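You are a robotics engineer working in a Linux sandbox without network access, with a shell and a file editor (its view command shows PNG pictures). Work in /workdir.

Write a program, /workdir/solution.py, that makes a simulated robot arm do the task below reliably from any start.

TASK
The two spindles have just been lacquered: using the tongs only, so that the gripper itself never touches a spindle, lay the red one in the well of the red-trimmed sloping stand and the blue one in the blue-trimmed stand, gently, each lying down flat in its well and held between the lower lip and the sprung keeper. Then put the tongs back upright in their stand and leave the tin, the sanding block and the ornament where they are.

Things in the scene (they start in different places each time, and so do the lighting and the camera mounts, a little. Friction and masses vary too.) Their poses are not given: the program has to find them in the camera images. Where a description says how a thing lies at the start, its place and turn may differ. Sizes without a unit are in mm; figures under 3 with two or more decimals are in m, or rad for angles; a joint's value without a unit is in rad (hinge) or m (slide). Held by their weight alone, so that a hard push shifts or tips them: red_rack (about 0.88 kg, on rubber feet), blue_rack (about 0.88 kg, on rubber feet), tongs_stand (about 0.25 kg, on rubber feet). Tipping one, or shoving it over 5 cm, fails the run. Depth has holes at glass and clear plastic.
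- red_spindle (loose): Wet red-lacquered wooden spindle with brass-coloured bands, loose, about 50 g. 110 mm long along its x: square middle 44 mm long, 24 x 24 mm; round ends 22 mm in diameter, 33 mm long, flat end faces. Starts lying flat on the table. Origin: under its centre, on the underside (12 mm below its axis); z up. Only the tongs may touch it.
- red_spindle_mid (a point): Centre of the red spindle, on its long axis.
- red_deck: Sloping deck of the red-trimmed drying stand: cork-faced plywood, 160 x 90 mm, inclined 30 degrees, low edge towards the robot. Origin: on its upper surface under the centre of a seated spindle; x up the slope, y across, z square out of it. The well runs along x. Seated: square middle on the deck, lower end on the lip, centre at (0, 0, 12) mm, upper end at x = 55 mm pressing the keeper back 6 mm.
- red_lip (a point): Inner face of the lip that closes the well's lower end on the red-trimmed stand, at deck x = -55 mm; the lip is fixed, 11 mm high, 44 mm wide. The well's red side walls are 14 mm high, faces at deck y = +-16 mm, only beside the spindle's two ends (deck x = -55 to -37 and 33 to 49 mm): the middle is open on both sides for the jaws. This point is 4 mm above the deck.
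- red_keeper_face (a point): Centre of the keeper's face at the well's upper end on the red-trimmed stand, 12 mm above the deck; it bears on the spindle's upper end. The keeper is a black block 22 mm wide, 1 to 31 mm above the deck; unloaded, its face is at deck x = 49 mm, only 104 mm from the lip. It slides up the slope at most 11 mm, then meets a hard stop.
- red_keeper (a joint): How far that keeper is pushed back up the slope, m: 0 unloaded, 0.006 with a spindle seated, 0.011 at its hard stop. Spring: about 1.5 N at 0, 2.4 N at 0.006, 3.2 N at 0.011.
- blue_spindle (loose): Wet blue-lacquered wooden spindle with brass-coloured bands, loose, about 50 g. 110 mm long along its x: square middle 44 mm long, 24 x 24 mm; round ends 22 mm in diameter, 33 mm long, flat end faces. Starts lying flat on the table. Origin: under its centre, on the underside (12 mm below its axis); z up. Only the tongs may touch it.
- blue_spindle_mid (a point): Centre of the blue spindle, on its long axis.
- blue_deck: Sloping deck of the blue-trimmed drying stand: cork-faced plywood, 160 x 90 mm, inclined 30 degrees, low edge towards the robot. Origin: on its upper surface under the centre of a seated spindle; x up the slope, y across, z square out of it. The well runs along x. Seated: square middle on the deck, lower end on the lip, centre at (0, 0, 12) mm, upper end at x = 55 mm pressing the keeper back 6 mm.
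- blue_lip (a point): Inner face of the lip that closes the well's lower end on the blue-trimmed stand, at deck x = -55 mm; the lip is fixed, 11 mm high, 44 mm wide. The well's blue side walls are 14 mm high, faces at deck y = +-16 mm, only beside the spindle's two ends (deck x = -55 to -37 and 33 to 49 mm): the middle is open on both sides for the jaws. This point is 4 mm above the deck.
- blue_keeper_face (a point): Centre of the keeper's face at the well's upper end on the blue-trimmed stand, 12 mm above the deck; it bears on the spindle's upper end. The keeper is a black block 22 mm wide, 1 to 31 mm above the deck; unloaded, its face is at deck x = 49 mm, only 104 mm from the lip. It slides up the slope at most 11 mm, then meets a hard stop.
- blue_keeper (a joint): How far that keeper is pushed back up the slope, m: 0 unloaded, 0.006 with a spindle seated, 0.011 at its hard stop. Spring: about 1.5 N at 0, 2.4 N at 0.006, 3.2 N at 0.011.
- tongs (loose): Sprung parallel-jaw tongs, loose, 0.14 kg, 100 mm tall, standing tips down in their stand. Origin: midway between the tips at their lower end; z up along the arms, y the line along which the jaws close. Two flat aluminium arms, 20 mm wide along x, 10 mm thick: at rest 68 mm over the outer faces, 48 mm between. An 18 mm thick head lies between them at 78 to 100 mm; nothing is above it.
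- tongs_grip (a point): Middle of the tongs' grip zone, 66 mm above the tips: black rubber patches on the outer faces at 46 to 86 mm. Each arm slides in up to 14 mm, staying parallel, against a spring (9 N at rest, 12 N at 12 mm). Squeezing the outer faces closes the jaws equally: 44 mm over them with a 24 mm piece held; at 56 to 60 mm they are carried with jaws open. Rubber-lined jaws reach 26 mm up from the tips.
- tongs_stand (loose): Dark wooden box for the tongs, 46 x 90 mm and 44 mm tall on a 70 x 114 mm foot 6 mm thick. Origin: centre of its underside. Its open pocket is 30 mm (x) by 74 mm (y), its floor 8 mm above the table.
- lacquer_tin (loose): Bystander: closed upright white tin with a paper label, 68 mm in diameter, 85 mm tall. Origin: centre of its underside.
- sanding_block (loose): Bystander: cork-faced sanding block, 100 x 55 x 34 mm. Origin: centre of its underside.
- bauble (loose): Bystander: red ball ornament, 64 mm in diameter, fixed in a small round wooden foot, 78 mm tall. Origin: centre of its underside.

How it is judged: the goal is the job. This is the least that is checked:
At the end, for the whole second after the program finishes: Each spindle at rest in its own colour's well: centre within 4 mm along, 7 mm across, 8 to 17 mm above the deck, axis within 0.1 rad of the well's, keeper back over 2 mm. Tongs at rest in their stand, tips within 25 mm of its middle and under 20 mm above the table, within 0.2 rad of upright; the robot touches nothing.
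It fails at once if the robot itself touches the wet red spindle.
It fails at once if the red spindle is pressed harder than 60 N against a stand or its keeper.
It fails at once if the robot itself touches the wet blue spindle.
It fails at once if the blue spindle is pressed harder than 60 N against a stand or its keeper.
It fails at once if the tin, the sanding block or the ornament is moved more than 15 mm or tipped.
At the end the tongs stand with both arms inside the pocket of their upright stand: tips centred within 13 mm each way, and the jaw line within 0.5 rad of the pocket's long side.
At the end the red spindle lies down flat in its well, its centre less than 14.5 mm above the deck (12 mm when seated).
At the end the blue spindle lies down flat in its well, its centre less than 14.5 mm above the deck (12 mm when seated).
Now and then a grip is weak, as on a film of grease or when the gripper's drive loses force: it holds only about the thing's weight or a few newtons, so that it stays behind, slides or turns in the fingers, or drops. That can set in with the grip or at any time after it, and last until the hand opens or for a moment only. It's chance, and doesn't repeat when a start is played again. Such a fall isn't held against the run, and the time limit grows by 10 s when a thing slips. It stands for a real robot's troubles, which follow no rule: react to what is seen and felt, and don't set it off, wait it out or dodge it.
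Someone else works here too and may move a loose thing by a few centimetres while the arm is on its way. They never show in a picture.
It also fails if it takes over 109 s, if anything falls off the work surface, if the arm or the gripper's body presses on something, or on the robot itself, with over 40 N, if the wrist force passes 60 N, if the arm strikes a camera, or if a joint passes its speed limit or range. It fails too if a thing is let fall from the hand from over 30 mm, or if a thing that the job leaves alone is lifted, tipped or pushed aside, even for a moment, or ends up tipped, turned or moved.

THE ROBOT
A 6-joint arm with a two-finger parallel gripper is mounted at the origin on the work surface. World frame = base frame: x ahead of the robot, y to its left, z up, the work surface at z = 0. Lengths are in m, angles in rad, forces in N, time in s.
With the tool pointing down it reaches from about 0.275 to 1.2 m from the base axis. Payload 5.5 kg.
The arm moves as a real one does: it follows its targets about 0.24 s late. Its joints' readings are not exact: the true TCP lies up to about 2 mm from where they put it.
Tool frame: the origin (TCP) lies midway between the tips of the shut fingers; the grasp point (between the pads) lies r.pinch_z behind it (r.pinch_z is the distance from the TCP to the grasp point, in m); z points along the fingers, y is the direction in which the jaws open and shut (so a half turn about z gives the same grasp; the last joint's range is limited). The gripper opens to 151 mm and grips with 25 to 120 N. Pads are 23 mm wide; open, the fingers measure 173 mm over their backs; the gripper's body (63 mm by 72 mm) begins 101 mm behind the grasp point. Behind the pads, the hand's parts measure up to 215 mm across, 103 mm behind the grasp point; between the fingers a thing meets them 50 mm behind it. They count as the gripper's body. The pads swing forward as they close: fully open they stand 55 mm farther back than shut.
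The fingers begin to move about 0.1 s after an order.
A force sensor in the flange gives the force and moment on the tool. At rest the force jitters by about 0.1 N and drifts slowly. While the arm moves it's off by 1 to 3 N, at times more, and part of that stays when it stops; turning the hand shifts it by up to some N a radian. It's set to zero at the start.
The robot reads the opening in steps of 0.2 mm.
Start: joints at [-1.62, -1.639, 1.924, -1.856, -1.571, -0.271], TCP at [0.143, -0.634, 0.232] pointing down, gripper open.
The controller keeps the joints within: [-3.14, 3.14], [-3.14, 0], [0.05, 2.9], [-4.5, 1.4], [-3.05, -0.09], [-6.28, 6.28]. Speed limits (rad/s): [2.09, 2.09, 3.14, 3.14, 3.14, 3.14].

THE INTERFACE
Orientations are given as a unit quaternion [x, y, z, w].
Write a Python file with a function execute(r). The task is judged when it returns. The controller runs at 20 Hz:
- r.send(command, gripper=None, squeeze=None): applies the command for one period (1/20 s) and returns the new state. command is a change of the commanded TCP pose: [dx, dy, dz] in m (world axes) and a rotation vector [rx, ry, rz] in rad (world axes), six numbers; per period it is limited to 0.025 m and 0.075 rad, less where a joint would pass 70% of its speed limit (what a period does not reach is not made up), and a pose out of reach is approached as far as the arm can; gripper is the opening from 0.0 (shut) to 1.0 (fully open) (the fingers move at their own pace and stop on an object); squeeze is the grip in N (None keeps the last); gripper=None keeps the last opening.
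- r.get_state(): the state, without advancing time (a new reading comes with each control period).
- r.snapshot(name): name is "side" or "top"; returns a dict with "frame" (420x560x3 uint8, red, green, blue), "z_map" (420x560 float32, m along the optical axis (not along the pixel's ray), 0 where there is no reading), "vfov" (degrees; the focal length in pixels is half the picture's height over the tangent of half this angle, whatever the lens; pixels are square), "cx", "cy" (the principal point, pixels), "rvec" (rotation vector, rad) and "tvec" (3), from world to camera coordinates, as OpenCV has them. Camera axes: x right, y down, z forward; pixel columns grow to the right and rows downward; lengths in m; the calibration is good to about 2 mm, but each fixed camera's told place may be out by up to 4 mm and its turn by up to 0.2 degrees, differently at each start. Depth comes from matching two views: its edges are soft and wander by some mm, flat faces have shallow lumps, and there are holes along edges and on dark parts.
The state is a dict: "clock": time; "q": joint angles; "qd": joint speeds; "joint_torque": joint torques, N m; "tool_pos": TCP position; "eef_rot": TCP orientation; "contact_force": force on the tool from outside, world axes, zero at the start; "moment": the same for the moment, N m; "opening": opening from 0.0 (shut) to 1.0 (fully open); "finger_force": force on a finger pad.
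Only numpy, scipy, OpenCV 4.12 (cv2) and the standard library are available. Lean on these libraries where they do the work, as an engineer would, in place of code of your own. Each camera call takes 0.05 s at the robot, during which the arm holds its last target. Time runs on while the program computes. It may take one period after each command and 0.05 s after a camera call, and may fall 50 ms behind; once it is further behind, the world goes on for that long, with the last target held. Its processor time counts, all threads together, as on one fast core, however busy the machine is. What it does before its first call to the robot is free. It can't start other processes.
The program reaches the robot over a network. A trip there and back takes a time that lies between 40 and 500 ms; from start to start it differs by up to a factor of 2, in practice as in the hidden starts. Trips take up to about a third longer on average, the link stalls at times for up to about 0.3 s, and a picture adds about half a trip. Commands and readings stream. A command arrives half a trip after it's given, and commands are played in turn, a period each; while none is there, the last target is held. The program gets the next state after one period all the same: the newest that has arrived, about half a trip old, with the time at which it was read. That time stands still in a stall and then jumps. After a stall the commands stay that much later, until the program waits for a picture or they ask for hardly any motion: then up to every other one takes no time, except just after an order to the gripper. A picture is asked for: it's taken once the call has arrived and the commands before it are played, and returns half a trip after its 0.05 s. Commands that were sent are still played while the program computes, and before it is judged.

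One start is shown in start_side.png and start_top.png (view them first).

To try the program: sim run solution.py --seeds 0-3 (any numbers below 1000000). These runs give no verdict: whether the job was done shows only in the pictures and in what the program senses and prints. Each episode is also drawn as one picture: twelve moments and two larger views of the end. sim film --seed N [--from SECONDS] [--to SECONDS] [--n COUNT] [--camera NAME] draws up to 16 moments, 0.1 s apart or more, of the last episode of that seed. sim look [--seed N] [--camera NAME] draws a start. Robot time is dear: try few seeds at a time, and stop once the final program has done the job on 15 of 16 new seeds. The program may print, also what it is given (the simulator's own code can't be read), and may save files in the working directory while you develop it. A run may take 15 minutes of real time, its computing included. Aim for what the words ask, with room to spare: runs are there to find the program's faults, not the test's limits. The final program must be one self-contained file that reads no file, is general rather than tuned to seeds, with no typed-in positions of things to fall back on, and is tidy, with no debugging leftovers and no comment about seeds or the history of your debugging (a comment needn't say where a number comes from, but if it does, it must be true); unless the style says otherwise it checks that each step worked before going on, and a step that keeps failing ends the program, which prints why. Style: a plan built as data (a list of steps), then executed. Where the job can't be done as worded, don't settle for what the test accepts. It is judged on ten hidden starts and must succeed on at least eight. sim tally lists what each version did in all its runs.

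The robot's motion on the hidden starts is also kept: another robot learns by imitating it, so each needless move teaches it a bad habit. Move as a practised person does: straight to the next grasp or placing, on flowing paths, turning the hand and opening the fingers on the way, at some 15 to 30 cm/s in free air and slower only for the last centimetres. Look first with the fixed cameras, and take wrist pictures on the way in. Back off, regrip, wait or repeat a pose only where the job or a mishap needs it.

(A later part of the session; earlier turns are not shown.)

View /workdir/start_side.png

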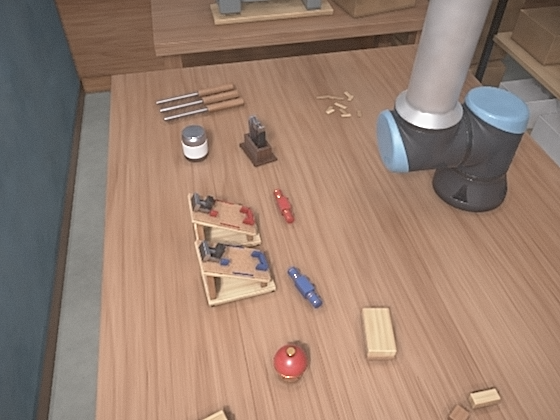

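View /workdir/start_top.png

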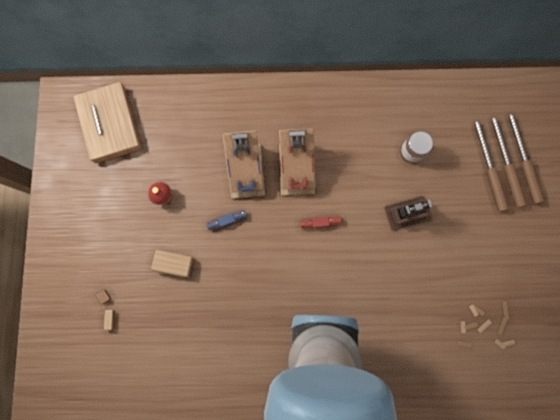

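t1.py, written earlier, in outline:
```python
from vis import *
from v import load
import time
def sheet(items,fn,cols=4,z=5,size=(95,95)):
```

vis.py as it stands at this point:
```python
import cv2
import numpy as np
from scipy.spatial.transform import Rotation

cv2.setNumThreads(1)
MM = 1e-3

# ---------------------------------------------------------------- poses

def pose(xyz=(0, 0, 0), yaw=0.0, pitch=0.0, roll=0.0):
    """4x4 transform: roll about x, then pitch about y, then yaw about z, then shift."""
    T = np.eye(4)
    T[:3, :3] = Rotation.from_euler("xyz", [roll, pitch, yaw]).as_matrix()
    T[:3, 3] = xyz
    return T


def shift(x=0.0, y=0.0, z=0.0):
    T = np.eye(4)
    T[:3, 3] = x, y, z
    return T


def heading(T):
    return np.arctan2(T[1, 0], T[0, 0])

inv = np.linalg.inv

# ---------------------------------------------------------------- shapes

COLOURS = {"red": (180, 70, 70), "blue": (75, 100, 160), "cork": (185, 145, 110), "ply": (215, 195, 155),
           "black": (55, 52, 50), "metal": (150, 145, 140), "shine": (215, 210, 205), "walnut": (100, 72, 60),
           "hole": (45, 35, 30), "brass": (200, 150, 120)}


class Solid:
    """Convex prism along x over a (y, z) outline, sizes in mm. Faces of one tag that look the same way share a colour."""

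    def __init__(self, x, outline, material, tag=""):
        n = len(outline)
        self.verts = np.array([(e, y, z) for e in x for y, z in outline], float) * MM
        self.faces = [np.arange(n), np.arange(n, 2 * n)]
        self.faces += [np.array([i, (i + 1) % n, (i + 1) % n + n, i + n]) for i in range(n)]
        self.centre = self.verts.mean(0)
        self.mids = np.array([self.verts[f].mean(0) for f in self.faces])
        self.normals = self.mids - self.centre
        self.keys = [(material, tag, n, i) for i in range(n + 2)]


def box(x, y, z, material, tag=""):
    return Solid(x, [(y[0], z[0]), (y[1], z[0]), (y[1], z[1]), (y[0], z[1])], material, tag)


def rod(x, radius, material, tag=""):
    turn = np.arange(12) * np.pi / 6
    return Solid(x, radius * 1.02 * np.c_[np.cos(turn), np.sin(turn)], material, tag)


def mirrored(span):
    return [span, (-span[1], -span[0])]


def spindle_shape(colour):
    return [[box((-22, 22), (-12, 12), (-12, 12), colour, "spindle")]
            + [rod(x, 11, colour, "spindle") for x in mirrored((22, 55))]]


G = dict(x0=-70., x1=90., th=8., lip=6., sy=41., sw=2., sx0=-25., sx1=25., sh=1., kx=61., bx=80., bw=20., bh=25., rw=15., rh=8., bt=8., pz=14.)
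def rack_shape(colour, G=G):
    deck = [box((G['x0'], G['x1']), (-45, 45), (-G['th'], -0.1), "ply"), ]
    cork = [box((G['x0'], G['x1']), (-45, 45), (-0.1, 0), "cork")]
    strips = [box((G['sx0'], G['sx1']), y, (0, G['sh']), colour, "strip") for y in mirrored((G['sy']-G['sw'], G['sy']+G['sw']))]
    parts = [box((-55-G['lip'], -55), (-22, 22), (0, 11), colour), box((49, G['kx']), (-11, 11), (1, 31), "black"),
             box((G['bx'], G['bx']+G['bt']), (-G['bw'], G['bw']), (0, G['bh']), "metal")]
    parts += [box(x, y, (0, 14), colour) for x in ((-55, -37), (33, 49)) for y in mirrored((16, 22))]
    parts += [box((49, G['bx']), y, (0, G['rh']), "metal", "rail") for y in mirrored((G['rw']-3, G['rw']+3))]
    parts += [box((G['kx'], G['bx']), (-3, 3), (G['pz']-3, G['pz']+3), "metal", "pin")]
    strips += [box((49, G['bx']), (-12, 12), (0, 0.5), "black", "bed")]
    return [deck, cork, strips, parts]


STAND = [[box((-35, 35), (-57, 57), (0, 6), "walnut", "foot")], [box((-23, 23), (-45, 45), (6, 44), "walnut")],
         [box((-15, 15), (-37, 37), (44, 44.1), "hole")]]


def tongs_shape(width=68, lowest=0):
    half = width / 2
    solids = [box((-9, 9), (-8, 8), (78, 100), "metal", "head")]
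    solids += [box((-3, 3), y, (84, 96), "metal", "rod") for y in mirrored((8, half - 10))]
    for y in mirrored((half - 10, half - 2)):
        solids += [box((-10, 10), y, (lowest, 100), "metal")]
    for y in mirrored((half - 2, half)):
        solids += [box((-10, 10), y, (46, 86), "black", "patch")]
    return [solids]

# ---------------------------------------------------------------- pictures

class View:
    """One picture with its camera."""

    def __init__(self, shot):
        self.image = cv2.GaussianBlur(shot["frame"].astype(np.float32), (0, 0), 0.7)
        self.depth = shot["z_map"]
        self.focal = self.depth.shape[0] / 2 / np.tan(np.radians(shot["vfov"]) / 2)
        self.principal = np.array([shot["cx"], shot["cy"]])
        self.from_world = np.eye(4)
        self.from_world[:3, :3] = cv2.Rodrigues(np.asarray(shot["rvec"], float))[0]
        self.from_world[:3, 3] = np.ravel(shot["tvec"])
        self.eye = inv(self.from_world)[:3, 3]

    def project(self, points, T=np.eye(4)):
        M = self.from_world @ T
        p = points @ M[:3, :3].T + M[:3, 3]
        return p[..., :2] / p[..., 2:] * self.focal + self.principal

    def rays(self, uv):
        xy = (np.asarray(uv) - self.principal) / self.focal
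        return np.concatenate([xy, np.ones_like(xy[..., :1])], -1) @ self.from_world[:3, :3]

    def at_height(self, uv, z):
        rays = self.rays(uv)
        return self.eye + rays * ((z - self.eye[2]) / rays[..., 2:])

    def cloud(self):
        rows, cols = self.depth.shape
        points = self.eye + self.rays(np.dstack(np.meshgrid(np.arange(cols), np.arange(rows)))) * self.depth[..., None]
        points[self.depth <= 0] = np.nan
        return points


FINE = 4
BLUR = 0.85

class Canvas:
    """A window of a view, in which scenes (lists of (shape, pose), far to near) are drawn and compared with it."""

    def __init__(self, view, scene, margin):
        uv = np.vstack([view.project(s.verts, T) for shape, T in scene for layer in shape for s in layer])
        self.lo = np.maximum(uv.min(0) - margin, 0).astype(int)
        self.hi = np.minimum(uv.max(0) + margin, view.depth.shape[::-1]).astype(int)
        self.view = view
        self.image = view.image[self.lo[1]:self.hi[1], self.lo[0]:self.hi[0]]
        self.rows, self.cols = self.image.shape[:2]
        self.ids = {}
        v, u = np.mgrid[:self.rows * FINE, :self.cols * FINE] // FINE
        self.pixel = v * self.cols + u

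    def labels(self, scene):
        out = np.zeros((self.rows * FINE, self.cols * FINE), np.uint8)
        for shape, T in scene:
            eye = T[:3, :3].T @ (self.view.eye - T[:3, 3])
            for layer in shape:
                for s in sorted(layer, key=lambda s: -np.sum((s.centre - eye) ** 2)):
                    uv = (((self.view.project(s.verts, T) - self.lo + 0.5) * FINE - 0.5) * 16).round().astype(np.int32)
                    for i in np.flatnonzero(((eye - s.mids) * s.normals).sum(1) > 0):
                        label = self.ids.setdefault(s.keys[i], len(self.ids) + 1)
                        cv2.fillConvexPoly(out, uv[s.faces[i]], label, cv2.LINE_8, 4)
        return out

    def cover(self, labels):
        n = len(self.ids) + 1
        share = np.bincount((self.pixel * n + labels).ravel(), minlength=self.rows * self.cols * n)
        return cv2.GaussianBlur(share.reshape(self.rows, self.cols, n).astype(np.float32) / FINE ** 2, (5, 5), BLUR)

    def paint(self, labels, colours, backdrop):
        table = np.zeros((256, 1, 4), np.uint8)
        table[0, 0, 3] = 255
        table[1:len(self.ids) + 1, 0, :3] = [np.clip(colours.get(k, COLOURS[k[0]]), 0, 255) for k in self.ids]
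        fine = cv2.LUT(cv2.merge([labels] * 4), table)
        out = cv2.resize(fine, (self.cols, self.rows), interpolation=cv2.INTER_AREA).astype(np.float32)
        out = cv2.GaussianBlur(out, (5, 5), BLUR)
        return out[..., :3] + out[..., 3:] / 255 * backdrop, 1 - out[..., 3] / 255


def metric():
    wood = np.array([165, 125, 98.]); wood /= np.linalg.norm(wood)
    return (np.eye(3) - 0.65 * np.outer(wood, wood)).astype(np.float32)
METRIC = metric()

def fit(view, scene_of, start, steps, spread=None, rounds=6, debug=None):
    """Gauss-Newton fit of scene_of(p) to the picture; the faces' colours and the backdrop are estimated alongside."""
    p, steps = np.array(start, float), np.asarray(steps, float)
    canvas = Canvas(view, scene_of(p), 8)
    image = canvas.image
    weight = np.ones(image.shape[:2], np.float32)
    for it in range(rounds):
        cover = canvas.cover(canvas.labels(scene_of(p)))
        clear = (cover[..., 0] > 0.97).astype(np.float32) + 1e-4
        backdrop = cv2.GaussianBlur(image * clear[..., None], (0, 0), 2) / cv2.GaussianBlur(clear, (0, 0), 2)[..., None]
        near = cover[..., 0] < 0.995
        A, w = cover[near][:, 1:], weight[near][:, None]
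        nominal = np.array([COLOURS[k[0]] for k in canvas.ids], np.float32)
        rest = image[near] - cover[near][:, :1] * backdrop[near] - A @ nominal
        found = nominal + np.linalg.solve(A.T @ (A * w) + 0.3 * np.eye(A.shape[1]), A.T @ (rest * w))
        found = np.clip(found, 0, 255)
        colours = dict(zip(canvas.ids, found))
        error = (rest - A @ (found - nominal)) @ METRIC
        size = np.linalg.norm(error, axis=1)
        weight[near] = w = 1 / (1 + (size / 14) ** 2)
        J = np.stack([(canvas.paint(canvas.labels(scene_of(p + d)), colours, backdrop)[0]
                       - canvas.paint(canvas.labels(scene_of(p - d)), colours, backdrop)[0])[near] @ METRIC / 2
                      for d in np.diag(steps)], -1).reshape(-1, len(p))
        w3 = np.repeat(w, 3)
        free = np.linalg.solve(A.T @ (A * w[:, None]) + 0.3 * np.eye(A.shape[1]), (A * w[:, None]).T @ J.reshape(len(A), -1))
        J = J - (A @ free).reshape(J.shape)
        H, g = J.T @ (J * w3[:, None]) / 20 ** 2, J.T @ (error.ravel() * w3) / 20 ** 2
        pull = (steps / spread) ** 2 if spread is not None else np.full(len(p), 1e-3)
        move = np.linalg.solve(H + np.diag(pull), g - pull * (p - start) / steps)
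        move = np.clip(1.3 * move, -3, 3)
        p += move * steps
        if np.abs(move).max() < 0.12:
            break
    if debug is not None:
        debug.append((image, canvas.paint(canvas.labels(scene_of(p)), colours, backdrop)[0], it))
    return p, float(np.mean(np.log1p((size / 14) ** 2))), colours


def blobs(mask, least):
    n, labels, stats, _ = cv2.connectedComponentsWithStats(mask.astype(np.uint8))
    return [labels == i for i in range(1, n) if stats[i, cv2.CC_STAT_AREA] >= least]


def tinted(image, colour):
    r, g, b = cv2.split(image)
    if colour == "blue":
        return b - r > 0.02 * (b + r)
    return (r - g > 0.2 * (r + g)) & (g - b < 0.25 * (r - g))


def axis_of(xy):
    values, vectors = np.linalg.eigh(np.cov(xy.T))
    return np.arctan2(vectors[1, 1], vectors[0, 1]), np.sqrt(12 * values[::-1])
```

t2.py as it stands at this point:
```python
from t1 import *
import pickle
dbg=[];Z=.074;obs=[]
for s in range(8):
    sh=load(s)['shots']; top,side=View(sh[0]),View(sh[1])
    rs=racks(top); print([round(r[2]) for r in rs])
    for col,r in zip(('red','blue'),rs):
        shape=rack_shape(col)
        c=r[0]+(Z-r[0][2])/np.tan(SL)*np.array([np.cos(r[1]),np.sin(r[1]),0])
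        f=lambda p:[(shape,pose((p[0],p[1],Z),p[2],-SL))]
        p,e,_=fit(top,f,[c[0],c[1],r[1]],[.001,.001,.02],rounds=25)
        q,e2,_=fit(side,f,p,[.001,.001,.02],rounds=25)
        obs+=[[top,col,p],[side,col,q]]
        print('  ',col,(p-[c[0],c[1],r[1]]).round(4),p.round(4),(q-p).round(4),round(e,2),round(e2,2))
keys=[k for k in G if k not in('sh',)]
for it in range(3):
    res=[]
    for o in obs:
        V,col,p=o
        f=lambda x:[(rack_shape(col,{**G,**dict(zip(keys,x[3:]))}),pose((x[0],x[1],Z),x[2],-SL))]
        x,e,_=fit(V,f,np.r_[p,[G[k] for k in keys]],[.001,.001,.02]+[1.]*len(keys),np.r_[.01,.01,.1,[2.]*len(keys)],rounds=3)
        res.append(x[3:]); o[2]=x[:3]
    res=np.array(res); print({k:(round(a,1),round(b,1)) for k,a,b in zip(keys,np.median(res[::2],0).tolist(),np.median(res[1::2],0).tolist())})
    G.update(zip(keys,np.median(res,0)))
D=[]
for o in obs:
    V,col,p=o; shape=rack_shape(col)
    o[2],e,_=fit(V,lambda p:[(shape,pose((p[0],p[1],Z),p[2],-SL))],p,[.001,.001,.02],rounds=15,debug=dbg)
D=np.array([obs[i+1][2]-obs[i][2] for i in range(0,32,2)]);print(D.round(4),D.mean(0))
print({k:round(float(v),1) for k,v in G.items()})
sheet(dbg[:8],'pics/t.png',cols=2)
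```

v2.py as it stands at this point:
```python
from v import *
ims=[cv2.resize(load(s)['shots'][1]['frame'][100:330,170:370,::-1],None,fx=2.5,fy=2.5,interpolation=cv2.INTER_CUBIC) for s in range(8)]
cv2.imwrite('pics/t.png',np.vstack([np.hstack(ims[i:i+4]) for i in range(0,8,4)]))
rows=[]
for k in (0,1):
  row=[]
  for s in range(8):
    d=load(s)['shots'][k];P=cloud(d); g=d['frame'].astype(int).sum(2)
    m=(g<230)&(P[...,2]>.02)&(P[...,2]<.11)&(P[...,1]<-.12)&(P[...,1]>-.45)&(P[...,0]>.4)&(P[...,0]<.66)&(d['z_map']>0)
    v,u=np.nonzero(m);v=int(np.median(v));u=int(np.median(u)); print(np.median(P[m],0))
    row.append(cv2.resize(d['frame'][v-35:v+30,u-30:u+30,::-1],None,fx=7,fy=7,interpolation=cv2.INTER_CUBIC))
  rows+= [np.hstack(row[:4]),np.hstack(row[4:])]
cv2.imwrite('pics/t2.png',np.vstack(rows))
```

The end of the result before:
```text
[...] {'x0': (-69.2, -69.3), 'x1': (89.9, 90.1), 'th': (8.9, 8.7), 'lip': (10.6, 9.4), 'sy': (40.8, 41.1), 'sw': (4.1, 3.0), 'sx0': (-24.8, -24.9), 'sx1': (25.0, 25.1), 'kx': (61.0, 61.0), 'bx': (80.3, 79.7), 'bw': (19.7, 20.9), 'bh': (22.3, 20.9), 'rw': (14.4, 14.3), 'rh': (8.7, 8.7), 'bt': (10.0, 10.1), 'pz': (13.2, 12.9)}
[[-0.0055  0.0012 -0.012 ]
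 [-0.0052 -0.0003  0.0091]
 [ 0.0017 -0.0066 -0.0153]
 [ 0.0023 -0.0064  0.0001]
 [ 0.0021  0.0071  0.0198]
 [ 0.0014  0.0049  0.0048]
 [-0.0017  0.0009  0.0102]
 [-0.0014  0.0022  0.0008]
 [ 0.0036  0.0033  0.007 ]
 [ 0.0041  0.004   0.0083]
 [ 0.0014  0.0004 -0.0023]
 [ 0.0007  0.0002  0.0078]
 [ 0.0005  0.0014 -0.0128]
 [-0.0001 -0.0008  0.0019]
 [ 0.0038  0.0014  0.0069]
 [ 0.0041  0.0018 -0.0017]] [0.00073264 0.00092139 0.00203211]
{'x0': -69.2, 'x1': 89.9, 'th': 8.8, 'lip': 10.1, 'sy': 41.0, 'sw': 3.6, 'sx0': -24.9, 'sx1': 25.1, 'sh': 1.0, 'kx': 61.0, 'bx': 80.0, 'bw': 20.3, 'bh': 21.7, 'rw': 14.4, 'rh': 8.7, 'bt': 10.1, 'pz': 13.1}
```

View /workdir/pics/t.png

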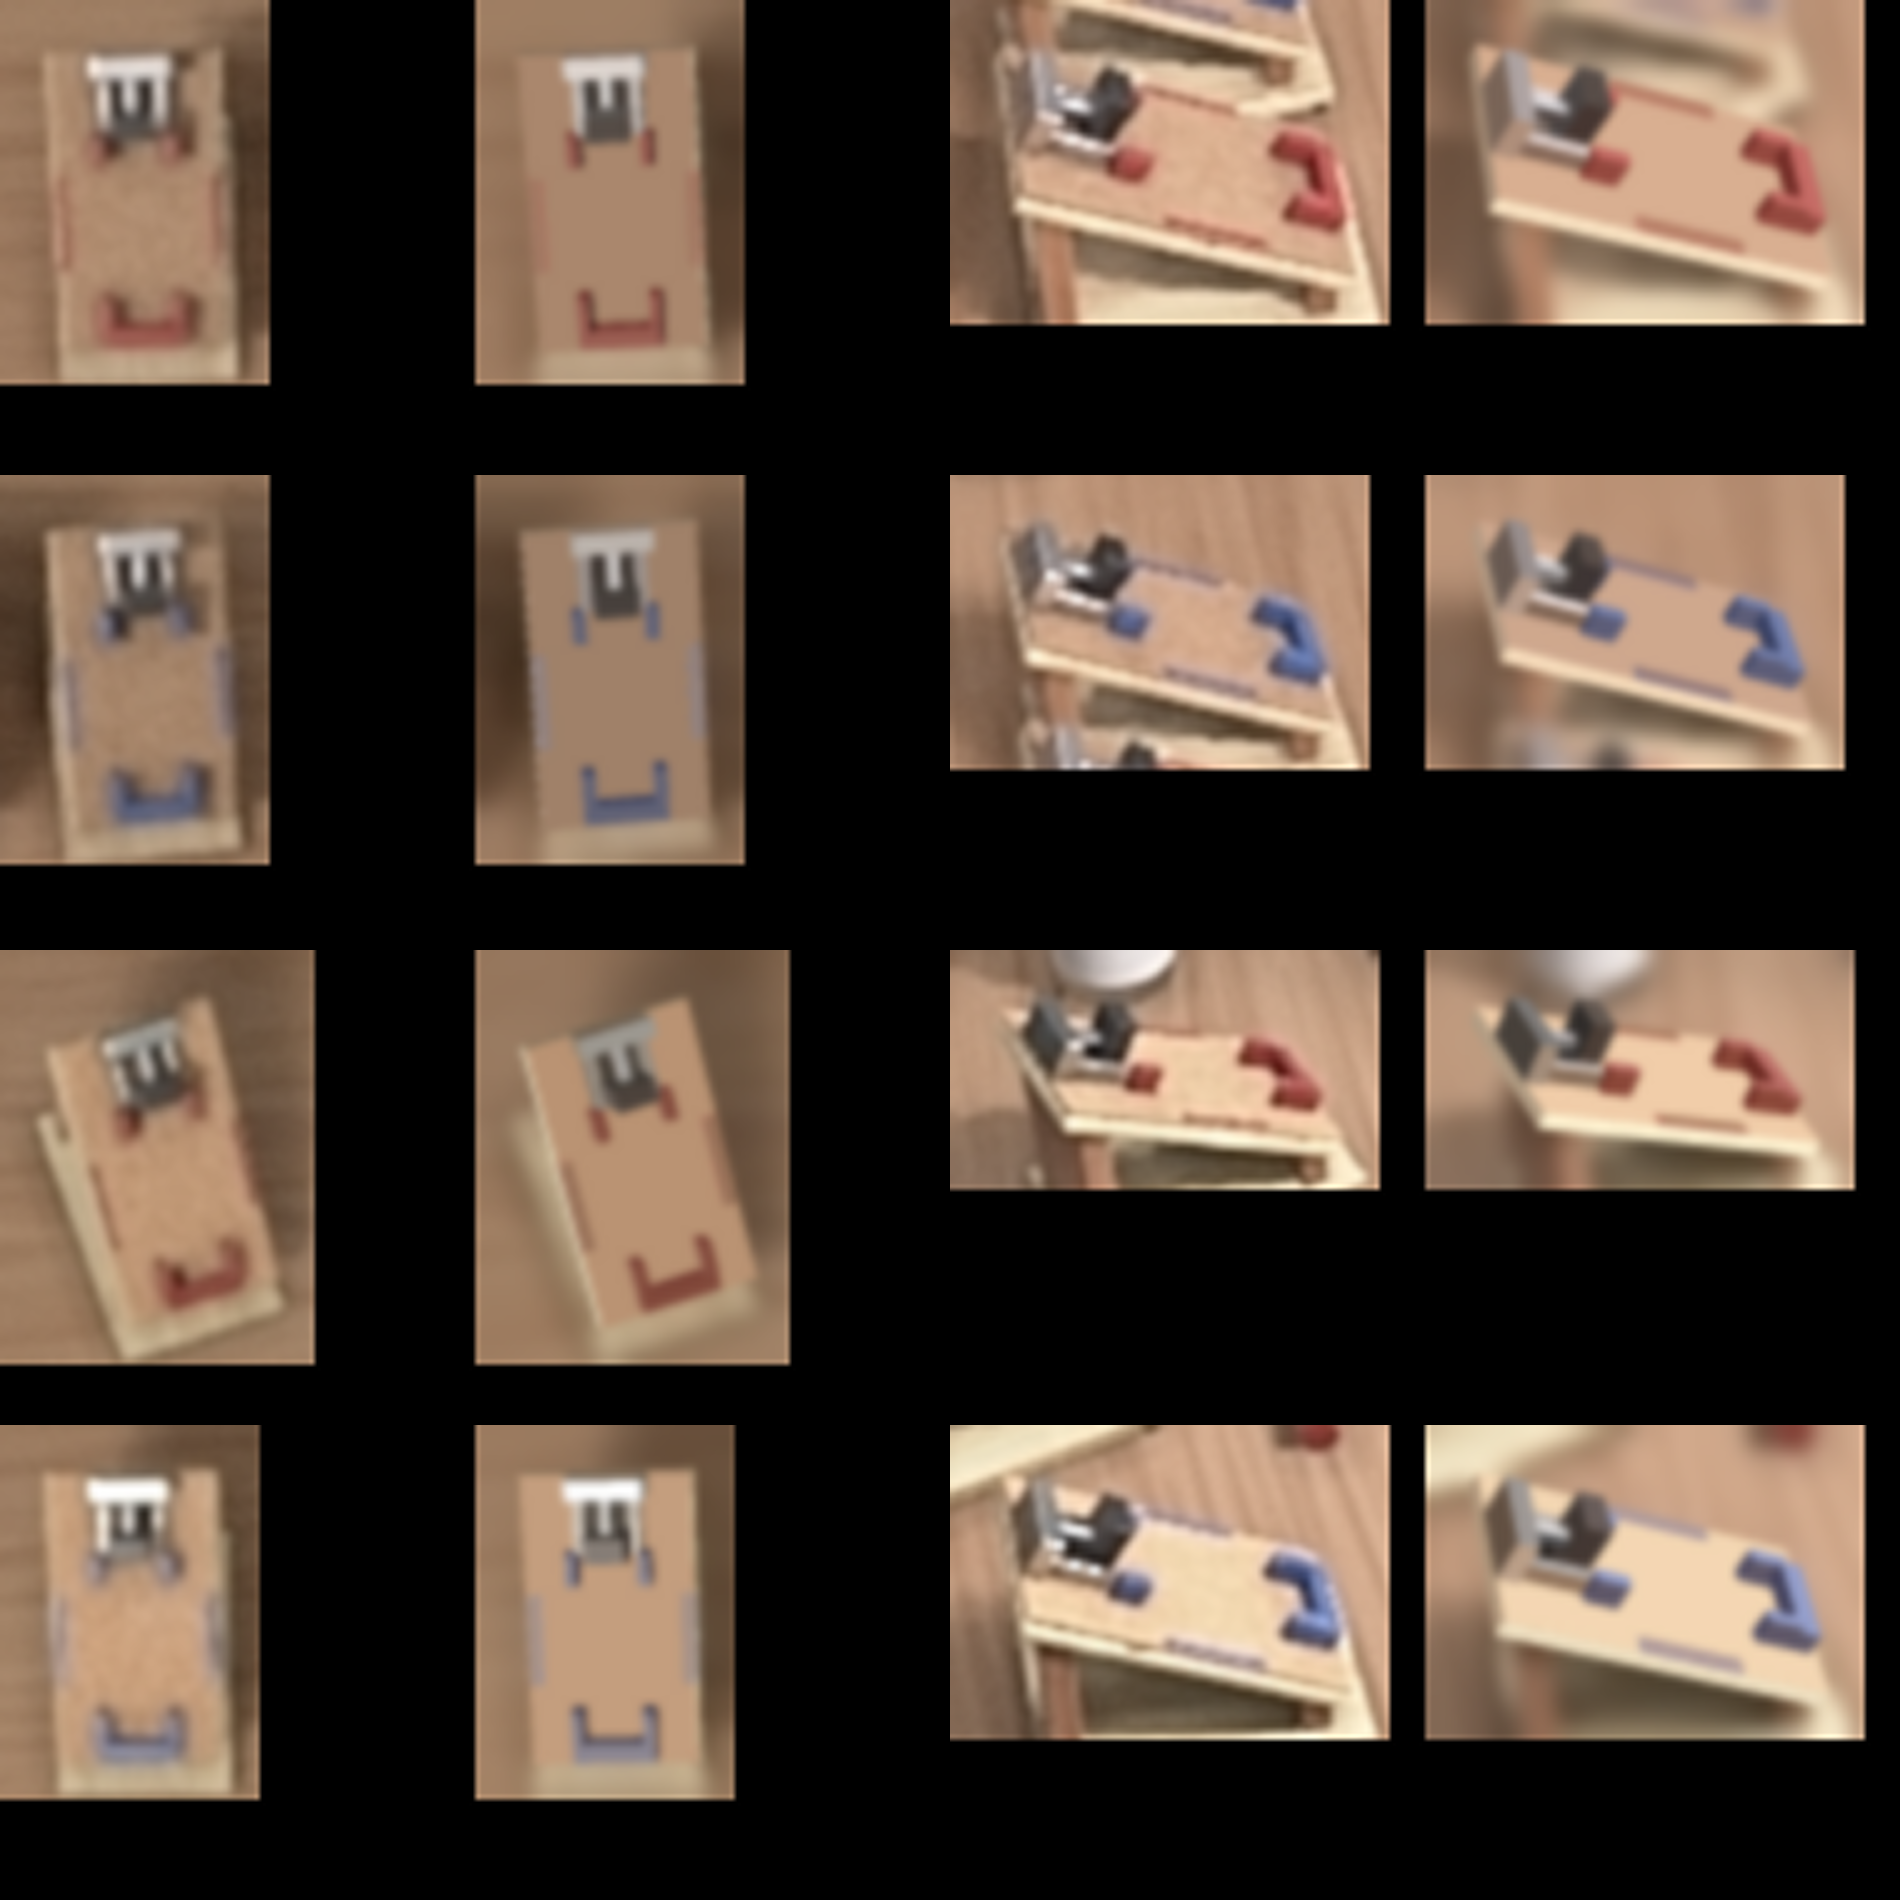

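```bash
cd /workdir; python3 - <<'E'
s=open('/workdir/vis.py').read()
s=s.replace('self.image = cv2.GaussianBlur(shot["frame"].astype(np.float32), (0, 0), 0.7)','self.image = cv2.GaussianBlur(shot["frame"].astype(np.float32), (0, 0), {"top":0.3,"side":0.85}[shot["name"]]); self.blur=BLUR[shot["name"]]')
s=s.replace("BLUR = 0.85","BLUR = {'top':1.1,'side':0.8}").replace("(5, 5), BLUR)","(7, 7), self.view.blur)")
import re
s=re.sub(r"G = dict\(.*\)","G = dict(x0=-70., x1=90., th=8.5, lip=8., sy=41., sw=2., sx0=-25., sx1=25., sh=1., kx=61., bx=80., bw=20., bh=21., rw=14.4, rh=8.6, bt=10., pz=13., wy=23.)",s)
s=s.replace("mirrored((16, 22))","mirrored((16, G['wy']))")
open('/workdir/vis.py','w').write(s)
E
cat > t3.py <<'E'
from t1 import *
import vis
Z=.074
def spindle(V,col):
    P=V.cloud()
    for b in blobs(cv2.morphologyEx(tinted(V.image,col).astype(np.uint8),cv2.MORPH_CLOSE,np.ones((5,5))),100):
        v,u=np.nonzero(b); Q=V.at_height(np.c_[u,v],.014); a,sz=axis_of(Q[:,:2])
        if np.nanmedian(P[b][:,2])<.035 and .08<sz[0]<.14 and sz[1]<.045: return [*Q.mean(0)[:2],a]
def stand(V):
    P=V.cloud(); lum=V.image.mean(2); z=np.nan_to_num(P[...,2],nan=.05)
    out=[]
    for b in blobs(cv2.morphologyEx((z>.02).astype(np.uint8),cv2.MORPH_OPEN,np.ones((3,3))),300):
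        v,u=np.nonzero(b); Q=V.at_height(np.c_[u,v],.045); a,sz=axis_of(Q[:,:2])
        if .07<sz[0]<.15 and .035<sz[1]<.09 and .06<np.nanmax(P[b][:,2])<.125: out.append((np.median(lum[b]),[*Q.mean(0)[:2],a-np.pi/2],sz))
    print('   ',[(o[0],np.round(o[1],3),o[2].round(3)) for o in out])
    return min(out,key=lambda o:o[0])[1]
if __name__=='__main__':
  dbg=[];dbg2=[];DD=[];EE=[]
  for s in range(8):
    sh=load(s)['shots']; top,side=View(sh[0]),View(sh[1]); print(s)
    D=[]
    for col,r in zip(('red','blue'),racks(top)):
        shape=rack_shape(col)
        c=r[0]+(Z-r[0][2])/np.tan(SL)*np.array([np.cos(r[1]),np.sin(r[1]),0])
        f=lambda p:[(shape,pose((p[0],p[1],Z),p[2],-SL))]
        p,e,_=fit(top,f,[c[0],c[1],r[1]],[.001,.001,.02],rounds=25)
        q,e2,_=fit(side,f,p,[.001,.001,.02],rounds=25); D.append(q-p); EE.append((e,e2))
    for col in ('red','blue'):
        shape=spindle_shape(col); c=spindle(top,col)
        f=lambda p:[(shape,pose((p[0],p[1],.012),p[2]))]
        p,e,_=fit(top,f,c,[.001,.001,.02],rounds=25,debug=dbg)
        q,e2,_=fit(side,f,p,[.001,.001,.02],rounds=25,debug=dbg); D.append(q-p); print('   ',(p-c).round(4),e,e2,dbg[-2][2],dbg[-1][2])
    c=stand(top); ts=tongs_shape(68,36)
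    f=lambda p:[(STAND,pose((p[0],p[1],0),p[2])),(ts,pose((p[0],p[1],.008),p[2]))]
    p,e,_=fit(top,f,c,[.001,.001,.02],rounds=25,debug=dbg2)
    q,e2,_=fit(side,f,p,[.001,.001,.02],rounds=25,debug=dbg2); D.append(q-p); print('   ',(p-c).round(4),e,e2,dbg2[-2][2],dbg2[-1][2])
    print((np.array(D)*1000).round(1).T); DD.append(D)
  print((np.mean(DD,0)*1000).round(1).T, np.mean(EE,0))
  sheet(dbg[:12],'pics/t.png',cols=4,z=4,size=(60,60));sheet(dbg2,'pics/t2.png',cols=4,z=4,size=(75,60))
E
OMP_NUM_THREADS=1 python3 t3.py;OMP_NUM_THREADS=1 python3 t2.py | grep x0;  OMP_NUM_THREADS=1 python3 t3.py >/dev/null
```

View /workdir/pics/t.png

View /workdir/pics/t2.png

```text
0
    [-0.0014  0.002   0.0006] 0.1392401101101116 0.29416129418188836 3 4
    [-0.001   0.0013 -0.0049] 0.18919660077799522 0.40181966231503524 2 7
    [(np.float32(178.03438), array([ 0.727, -0.273,  0.973]), array([0.086, 0.061])), (np.float32(78.69102), array([ 0.464, -0.235, -0.326]), array([0.099, 0.057]))]
    [-0.0006  0.0039 -0.0753] 0.23884926940761353 0.1641168570860178 3 5
[[ -5.2  -4.7  -3.2  -3.6  -2.3]
 [  1.4   0.1   0.8   1.9   3.5]
 [-15.3   2.9  13.3  -6.6   3.4]]
1
    [ 0.001  -0.0005 -0.0215] 0.2018003927665599 0.22447546552457423 3 4
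    [-0.001   0.0004 -0.0055] 0.23951101952530499 0.2931648813798748 2 6
    [(np.float32(162.01529), array([ 0.682, -0.251,  0.846]), array([0.08 , 0.062])), (np.float32(58.603283), array([ 0.498, -0.246,  0.443]), array([0.105, 0.045]))]
    [-0.0018 -0.0009 -0.1302] 0.21144048921305905 0.16068235248665189 3 3
[[  2.1   2.3   1.5   3.2   2.4]
 [ -6.2  -6.   -5.   -5.4  -4.5]
 [-18.6  -8.   -0.1  -8.3 -17.6]]
2
    [-0.0008  0.0013  0.0002] 0.15037929120192123 0.17839623754796757 24 3
    [-0.0009 -0.0001 -0.0023] 0.17635185823958607 0.3262830223494586 1 8
    [(np.float32(150.35773), array([ 0.749, -0.312,  0.754]), array([0.094, 0.068])), (np.float32(65.6923), array([ 0.536, -0.211, -0.104]), array([0.104, 0.058]))]
    [-0.0015 -0.001  -0.0033] 0.16088028780000357 0.14085188047418065 5 9
[[ 2.3  1.7  4.2  3.1  3.5]
 [ 6.6  5.   7.6  6.5 11.5]
 [17.5  7.  10.8 -4.9 -7.4]]
3
    [-0.0016 -0.0008  0.006 ] 0.18038803022141986 0.22383426847041113 4 1
    [-0.0004  0.0013  0.01  ] 0.18715333265791545 0.3248092578296172 2 4
    [(np.float32(140.24287), array([ 0.693, -0.269,  0.878]), array([0.088, 0.069])), (np.float32(67.97309), array([ 0.55 , -0.174, -0.436]), array([0.102, 0.058]))]
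    [-0.0027 -0.0049 -0.047 ] 0.1823504471924397 0.2092668016656669 3 2
[[ 3.9 -1.3  0.3 -0.1 -1.5]
 [ 1.5  1.9  2.2  1.8  0.4]
 [ 8.2  0.4 -0.8  2.2  9.5]]
4
    [-0.0004  0.0007  0.0269] 0.20972044614915605 0.1619969282791248 4 4
    [-0.0015 -0.0012  0.002 ] 0.20638947431145774 0.2319279310756952 2 5
    [(np.float32(156.30638), array([ 0.681, -0.24 ,  1.023]), array([0.086, 0.066])), (np.float32(82.62724), array([ 0.496, -0.202,  0.322]), array([0.102, 0.05 ]))]
    [0.0015 0.0028 0.0289] 0.31070807331580663 0.23654416807521078 4 7
[[  3.3   4.    6.    4.6   5.5]
 [  3.4   4.2   4.3   3.4   3. ]
 [  3.3   3.2 -14.9  -0.6 -18.4]]
5
    [-0.0001 -0.0009 -0.0188] 0.1104558757232108 0.3253218570747296 2 24
    [-0.0004  0.0005  0.0079] 0.17651259097946567 0.42267737887958606 1 4
    [(np.float32(133.01785), array([ 0.694, -0.267,  0.61 ]), array([0.083, 0.064])), (np.float32(63.683243), array([ 0.444, -0.165,  0.057]), array([0.095, 0.052]))]
    [ 0.0003  0.0001 -0.0346] 0.25869528494552996 0.2453812763044307 2 4
[[  1.8   0.8   2.8   2.8   3.6]
 [  0.5   0.6   0.6   1.6   2.2]
 [ -6.1   5.5  11.3  -4.8 -17.8]]
6
    [-0.0015 -0.0003 -0.0155] 0.134572055353123 0.19215668138395156 8 2
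    [-0.0007  0.0002  0.0003] 0.15595716673086404 0.2879698390284779 2 3
    [(np.float32(139.25027), array([ 0.719, -0.297,  0.857]), array([0.084, 0.069])), (np.float32(78.66929), array([ 0.459, -0.217,  0.103]), array([0.107, 0.053]))]
    [-0.0011 -0.0027 -0.0256] 0.1972571982395399 0.24172633767387375 3 3
[[  0.2   5.7   1.7   2.3  -0.2]
 [  1.4  -0.9   2.1   4.8   5.5]
 [-14.1  -1.1  -6.9  -7.4 -25.3]]
7
    [-0.0004  0.0018  0.0033] 0.12846175302054094 0.1639935422956069 4 5
    [ 0.      0.     -0.0007] 0.14562255450794034 0.3130079449017318 0 9
    [(np.float32(150.00775), array([ 0.688, -0.308,  0.924]), array([0.082, 0.067])), (np.float32(63.620045), array([ 0.505, -0.271, -0.075]), array([0.104, 0.058]))]
    [-0.0017  0.0015 -0.2231] 0.1884583465994334 0.1518128120686371 6 7
[[ 3.8  4.6  4.8  3.3  3.8]
 [ 1.4  2.3  2.8  2.4  2.8]
 [ 6.3 -4.  -0.1 -4.1  1.7]]
[[ 1.5  1.6  2.3  2.   1.8]
 [ 1.2  0.9  1.9  2.1  3. ]
 [-2.4  0.8  1.6 -4.3 -9. ]] [0.28080413 0.2560565 ]
{'x0': (-69.5, -69.7), 'x1': (90.0, 90.1), 'th': (8.5, 8.8), 'lip': (10.2, 8.8), 'sy': (40.6, 41.0), 'sw': (3.1, 3.1), 'sx0': (-24.8, -24.9), 'sx1': (25.0, 25.0), 'kx': (60.9, 61.0), 'bx': (80.6, 79.4), 'bw': (19.6, 20.9), 'bh': (20.7, 20.5), 'rw': (13.9, 14.7), 'rh': (8.8, 9.4), 'bt': (9.8, 10.4), 'pz': (12.8, 12.8), 'wy': (22.7, 21.5)}
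{'x0': (-69.6, -69.5), 'x1': (90.0, 90.2), 'th': (9.0, 8.9), 'lip': (10.4, 9.0), 'sy': (40.7, 41.0), 'sw': (4.3, 3.3), 'sx0': (-24.8, -24.9), 'sx1': (24.9, 25.0), 'kx': (60.6, 60.9), 'bx': (80.3, 79.3), 'bw': (19.6, 21.0), 'bh': (20.3, 20.4), 'rw': (13.9, 14.8), 'rh': (9.3, 9.6), 'bt': (10.0, 10.5), 'pz': (13.2, 12.6), 'wy': (22.5, 21.5)}
{'x0': (-69.8, -69.5), 'x1': (90.0, 90.1), 'th': (9.3, 8.9), 'lip': (10.6, 9.2), 'sy': (40.7, 41.0), 'sw': (4.3, 3.5), 'sx0': (-24.8, -24.9), 'sx1': (25.0, 24.9), 'kx': (60.8, 60.8), 'bx': (80.2, 79.3), 'bw': (19.7, 21.1), 'bh': (20.3, 20.3), 'rw': (13.8, 14.8), 'rh': (9.4, 9.8), 'bt': (9.9, 10.4), 'pz': (13.0, 12.8), 'wy': (22.4, 21.4)}
{'x0': -69.8, 'x1': 90.1, 'th': 9.1, 'lip': 9.9, 'sy': 40.9, 'sw': 3.5, 'sx0': -24.9, 'sx1': 25.0, 'sh': 1.0, 'kx': 60.8, 'bx': 79.5, 'bw': 20.3, 'bh': 20.3, 'rw': 14.6, 'rh': 9.6, 'bt': 10.3, 'pz': 12.9, 'wy': 22.0}
```

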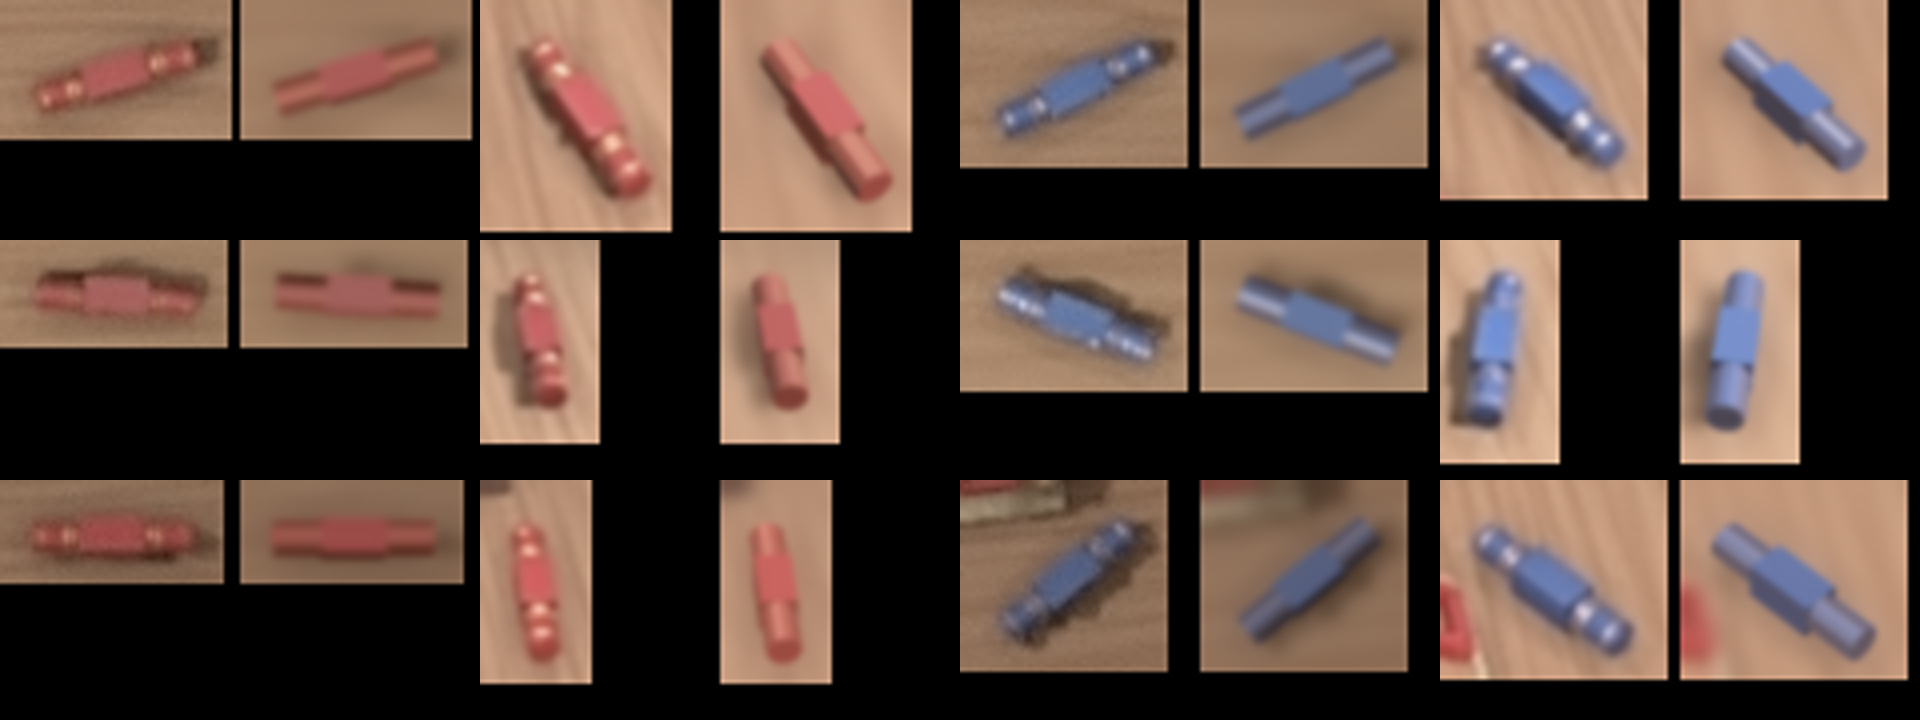

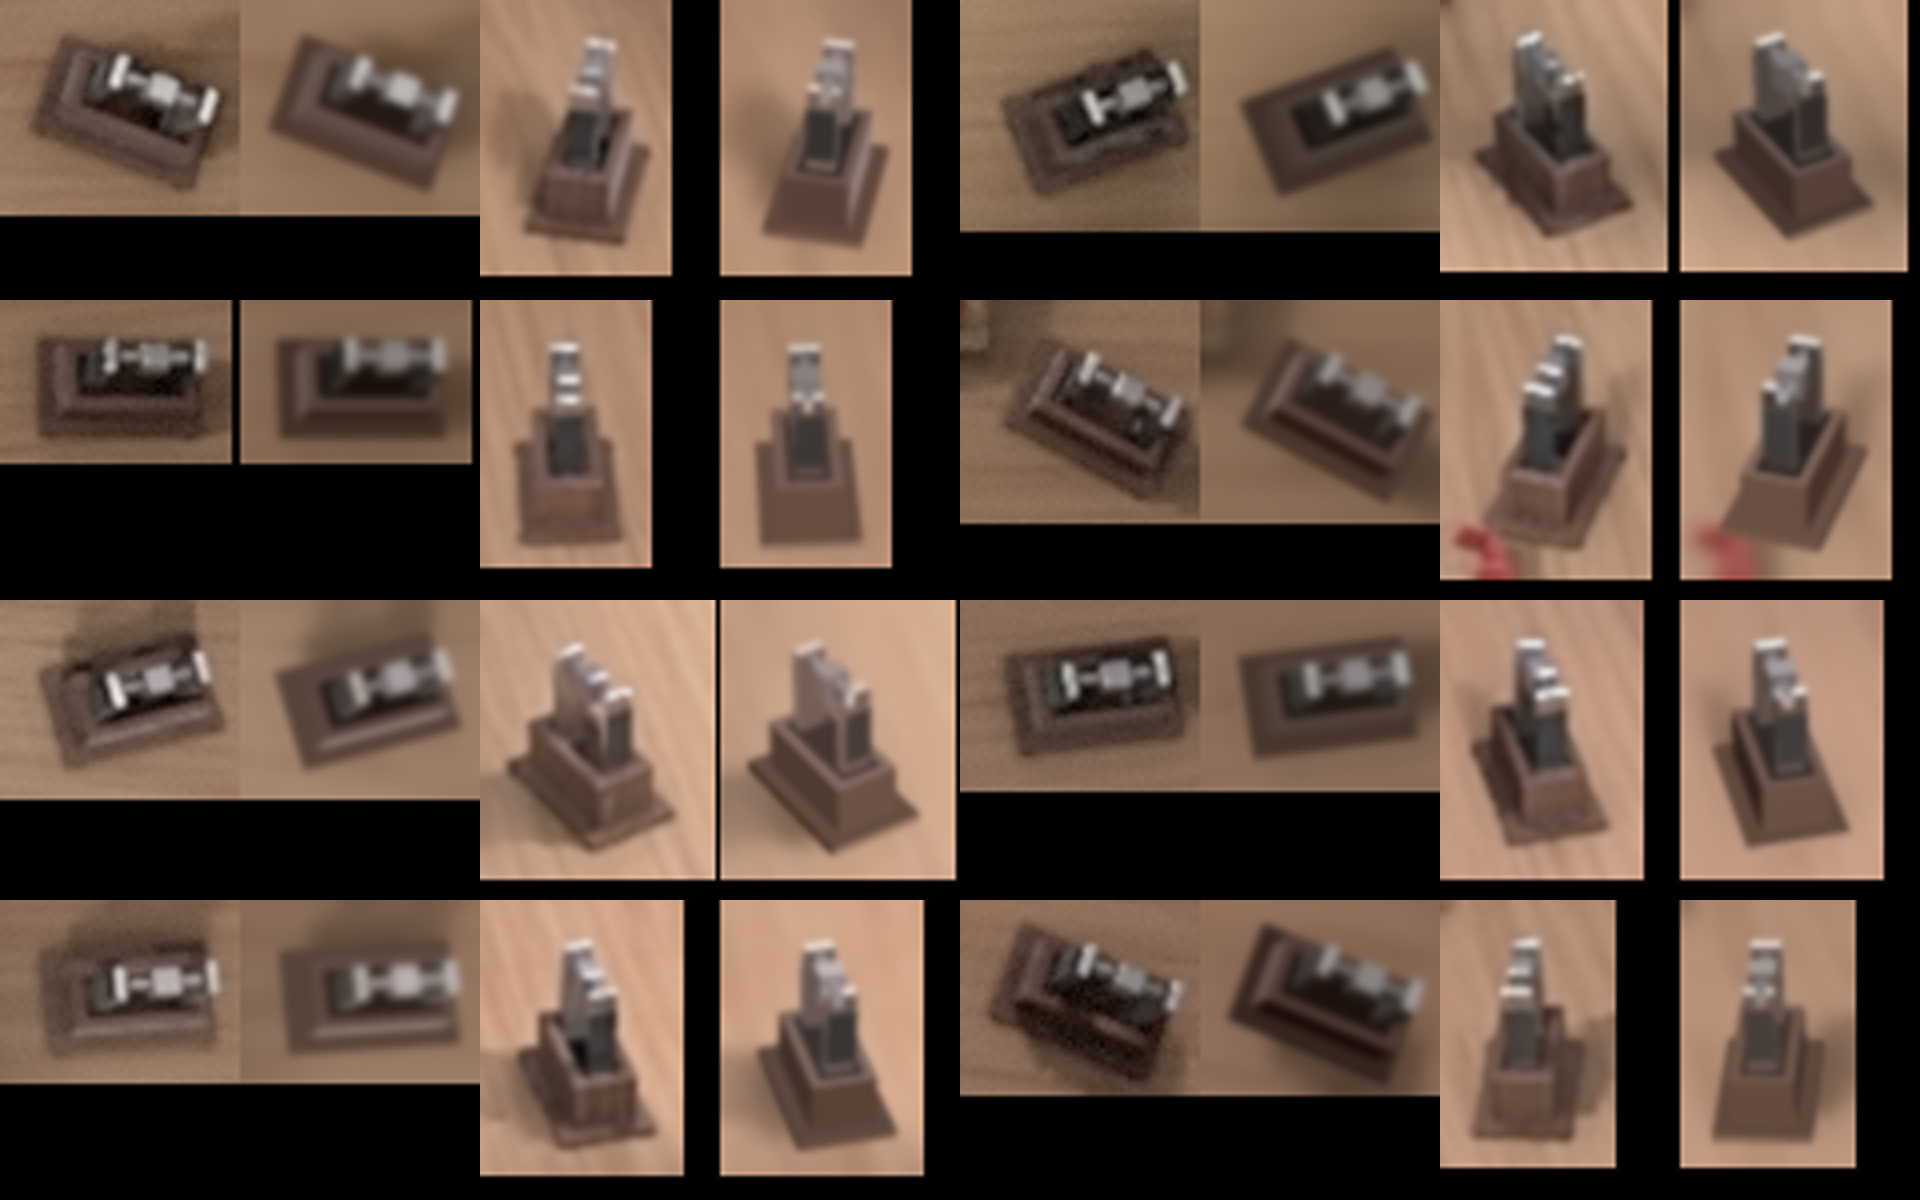

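```bash
cd /workdir; cat > rec.py <<'E'
import pickle, os, time
class Rec:
    def __init__(s,r): s.r=r; s.pinch_z=r.pinch_z; s.log=[]; s.shots=[]; s.tag=''
    def get_state(s): return s.r.get_state()
    def send(s,c,gripper=None,squeeze=None):
        st=s.r.send(c,gripper=gripper,squeeze=squeeze); s.log.append((list(c),gripper,squeeze,st,s.tag)); return st
    def snapshot(s,n):
        d=s.r.snapshot(n); s.shots.append(dict(d,name=n,state=s.r.get_state(),k=len(s.log),tag=s.tag)); return d
    def save(s):
        fn='data/run_%d_%d.pkl'%(time.time()%100000,os.getpid()); pickle.dump((s.log,s.shots),open(fn,'wb')); print('saved',fn)
E
cat > exp1.py <<'E'
import sys; sys.path.insert(0,'/workdir')
from t3 import *
from rec import Rec
FLIP=np.diag([1.,-1,-1])
def back(w): return .08-np.sqrt(.08**2-(w/2)**2)
def execute(r0):
    r=Rec(r0)
    try: run(r)
    finally: r.save()
def run(r):
    top=View(dict(r.snapshot('top'),name='top')); side=View(dict(r.snapshot('side'),name='side'))
    def both(f,c):
        p=fit(top,f,c,[.001,.001,.02],rounds=12)[0]; q=fit(side,f,p,[.001,.001,.02],rounds=12)[0]; print(p,q); return (p+q)/2
    ts=tongs_shape(68,36)
    t=both(lambda p:[(STAND,pose((p[0],p[1],0),p[2])),(ts,pose((p[0],p[1],.008),p[2]))],stand(top))
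    sp=spindle_shape('red'); s=both(lambda p:[(sp,pose((p[0],p[1],.012),p[2]))],spindle(top,'red'))
    rk=racks(top)[0]; rs=rack_shape('red'); Z=.075
    c=rk[0]+(Z-rk[0][2])/np.tan(SL)*np.array([np.cos(rk[1]),np.sin(rk[1]),0])
    d=both(lambda p:[(rs,pose((p[0],p[1],Z),p[2],-SL))],[c[0],c[1],rk[1]])
    st=r.get_state(); cmd=np.eye(4); cmd[:3,3]=st['tool_pos']; cmd[:3,:3]=Rotation.from_quat(st['eef_rot']).as_matrix()@FLIP
    def go(T,dur,g=None,tag=''):
        nonlocal cmd
        r.tag=tag
        dp=T[:3,3]-cmd[:3,3]; dr=Rotation.from_matrix(T[:3,:3]@cmd[:3,:3].T).as_rotvec()
        u=np.linspace(0,1,int(dur*20)+1); u=np.diff(u*u*(3-2*u))
        for a in u: r.send(np.r_[dp*a,dr*a],gripper=None if g is None else g/.1508,squeeze=40)
        cmd=T
    def snap(): r.snapshot('side'); r.snapshot('top')
    def tz(w): return .066-.018-back(.068)
    H=pose((t[0],t[1],.008+tz(0)),t[2])
    go(shift(z=.11)@H,2.5,.095,'to'); go(cmd,.4); snap()
    go(H,1.2,None,'down'); go(cmd,.4); snap()
    go(cmd,1.2,.058,'close'); snap()
    go(shift(z=.1)@H,1.,None,'lift'); go(cmd,.6); snap()
    tip=.066-.018-back(.044)
    y=s[2] if s[2]>0 else s[2]+np.pi
    y-=np.pi
    S=pose((s[0],s[1],.004+tip),y)
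    go(shift(z=.09)@S,2,None,'tosp'); go(cmd,.5); snap()
    go(S,1.2,None,'down'); go(cmd,.5); snap()
    go(cmd,1.2,0.0,'close2'); snap()
    go(shift(z=.12)@S,1,None,'lift2')
    D=pose((d[0],d[1],Z),d[2],-SL)
    def at(x,z): return D@shift(x,0,z+.004+tip)
    go(at(-.015,.05),2,None,'tohover'); go(cmd,.6); snap()
    go(at(-.015,.017),.8,None,'low'); go(cmd,.6); snap()
    go(at(.002,.017),2.5,None,'push'); go(cmd,.6); snap()
    go(at(.002,.003),1.5,None,'lower'); go(cmd,.6); snap()
    r.tag='seat'; f0=r.get_state()['contact_force']
    for i in range(50):
        cmd=cmd@shift(z=-.00015); st=r.send(np.r_[-.00015*D[:3,2],0,0,0])
        if (st['contact_force']-f0)@D[:3,2]>4: break
    go(cmd,.8,None,'rest'); snap()
    go(cmd,1,.058,'open'); go(cmd@shift(z=.07),1,None,'up'); go(cmd,.5); snap()
    go(shift(z=.1)@H,2.5,None,'home'); go(cmd,.5); snap()
    go(shift(z=.003)@H,1.5,None,'in'); go(cmd,.5); go(cmd,1,.09,'rel'); go(shift(z=.1)@H,1); go(cmd,.5); snap()
E
sim run exp1.py --seeds 0; ls data
```

```text
seed 0: ran (48.43 s, 0.38 s of it while the program computed)
  peaks (forces smoothed over 0.04 s; joint_speed as a share of its limit): {'wrist_N': 22.81, 'joint_speed': 0.41}
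  printed:
        [(np.float32(178.03438), array([ 0.727, -0.273,  0.973]), array([0.086, 0.061])), (np.float32(78.69102), array([ 0.464, -0.235, -0.326]), array([0.099, 0.057]))]
    [ 0.46356759 -0.23111872 -0.40121496] [ 0.46128462 -0.22761614 -0.3978535 ]
    [0.50740542 0.17294472 1.8369825 ] [0.50418711 0.17371015 1.85032368]
    [0.64944806 0.13984507 0.02158673] [0.64457912 0.14215991 0.00740827]
    saved data/run_24445_2727.pkl
seed 0 drawn, picture: /workdir/pics/film_9_0.png
1 run
run_24445_2727.pkl
s0.pkl
s1.pkl
s2.pkl
s3.pkl
s4.pkl
s5.pkl
s6.pkl
s7.pkl
```

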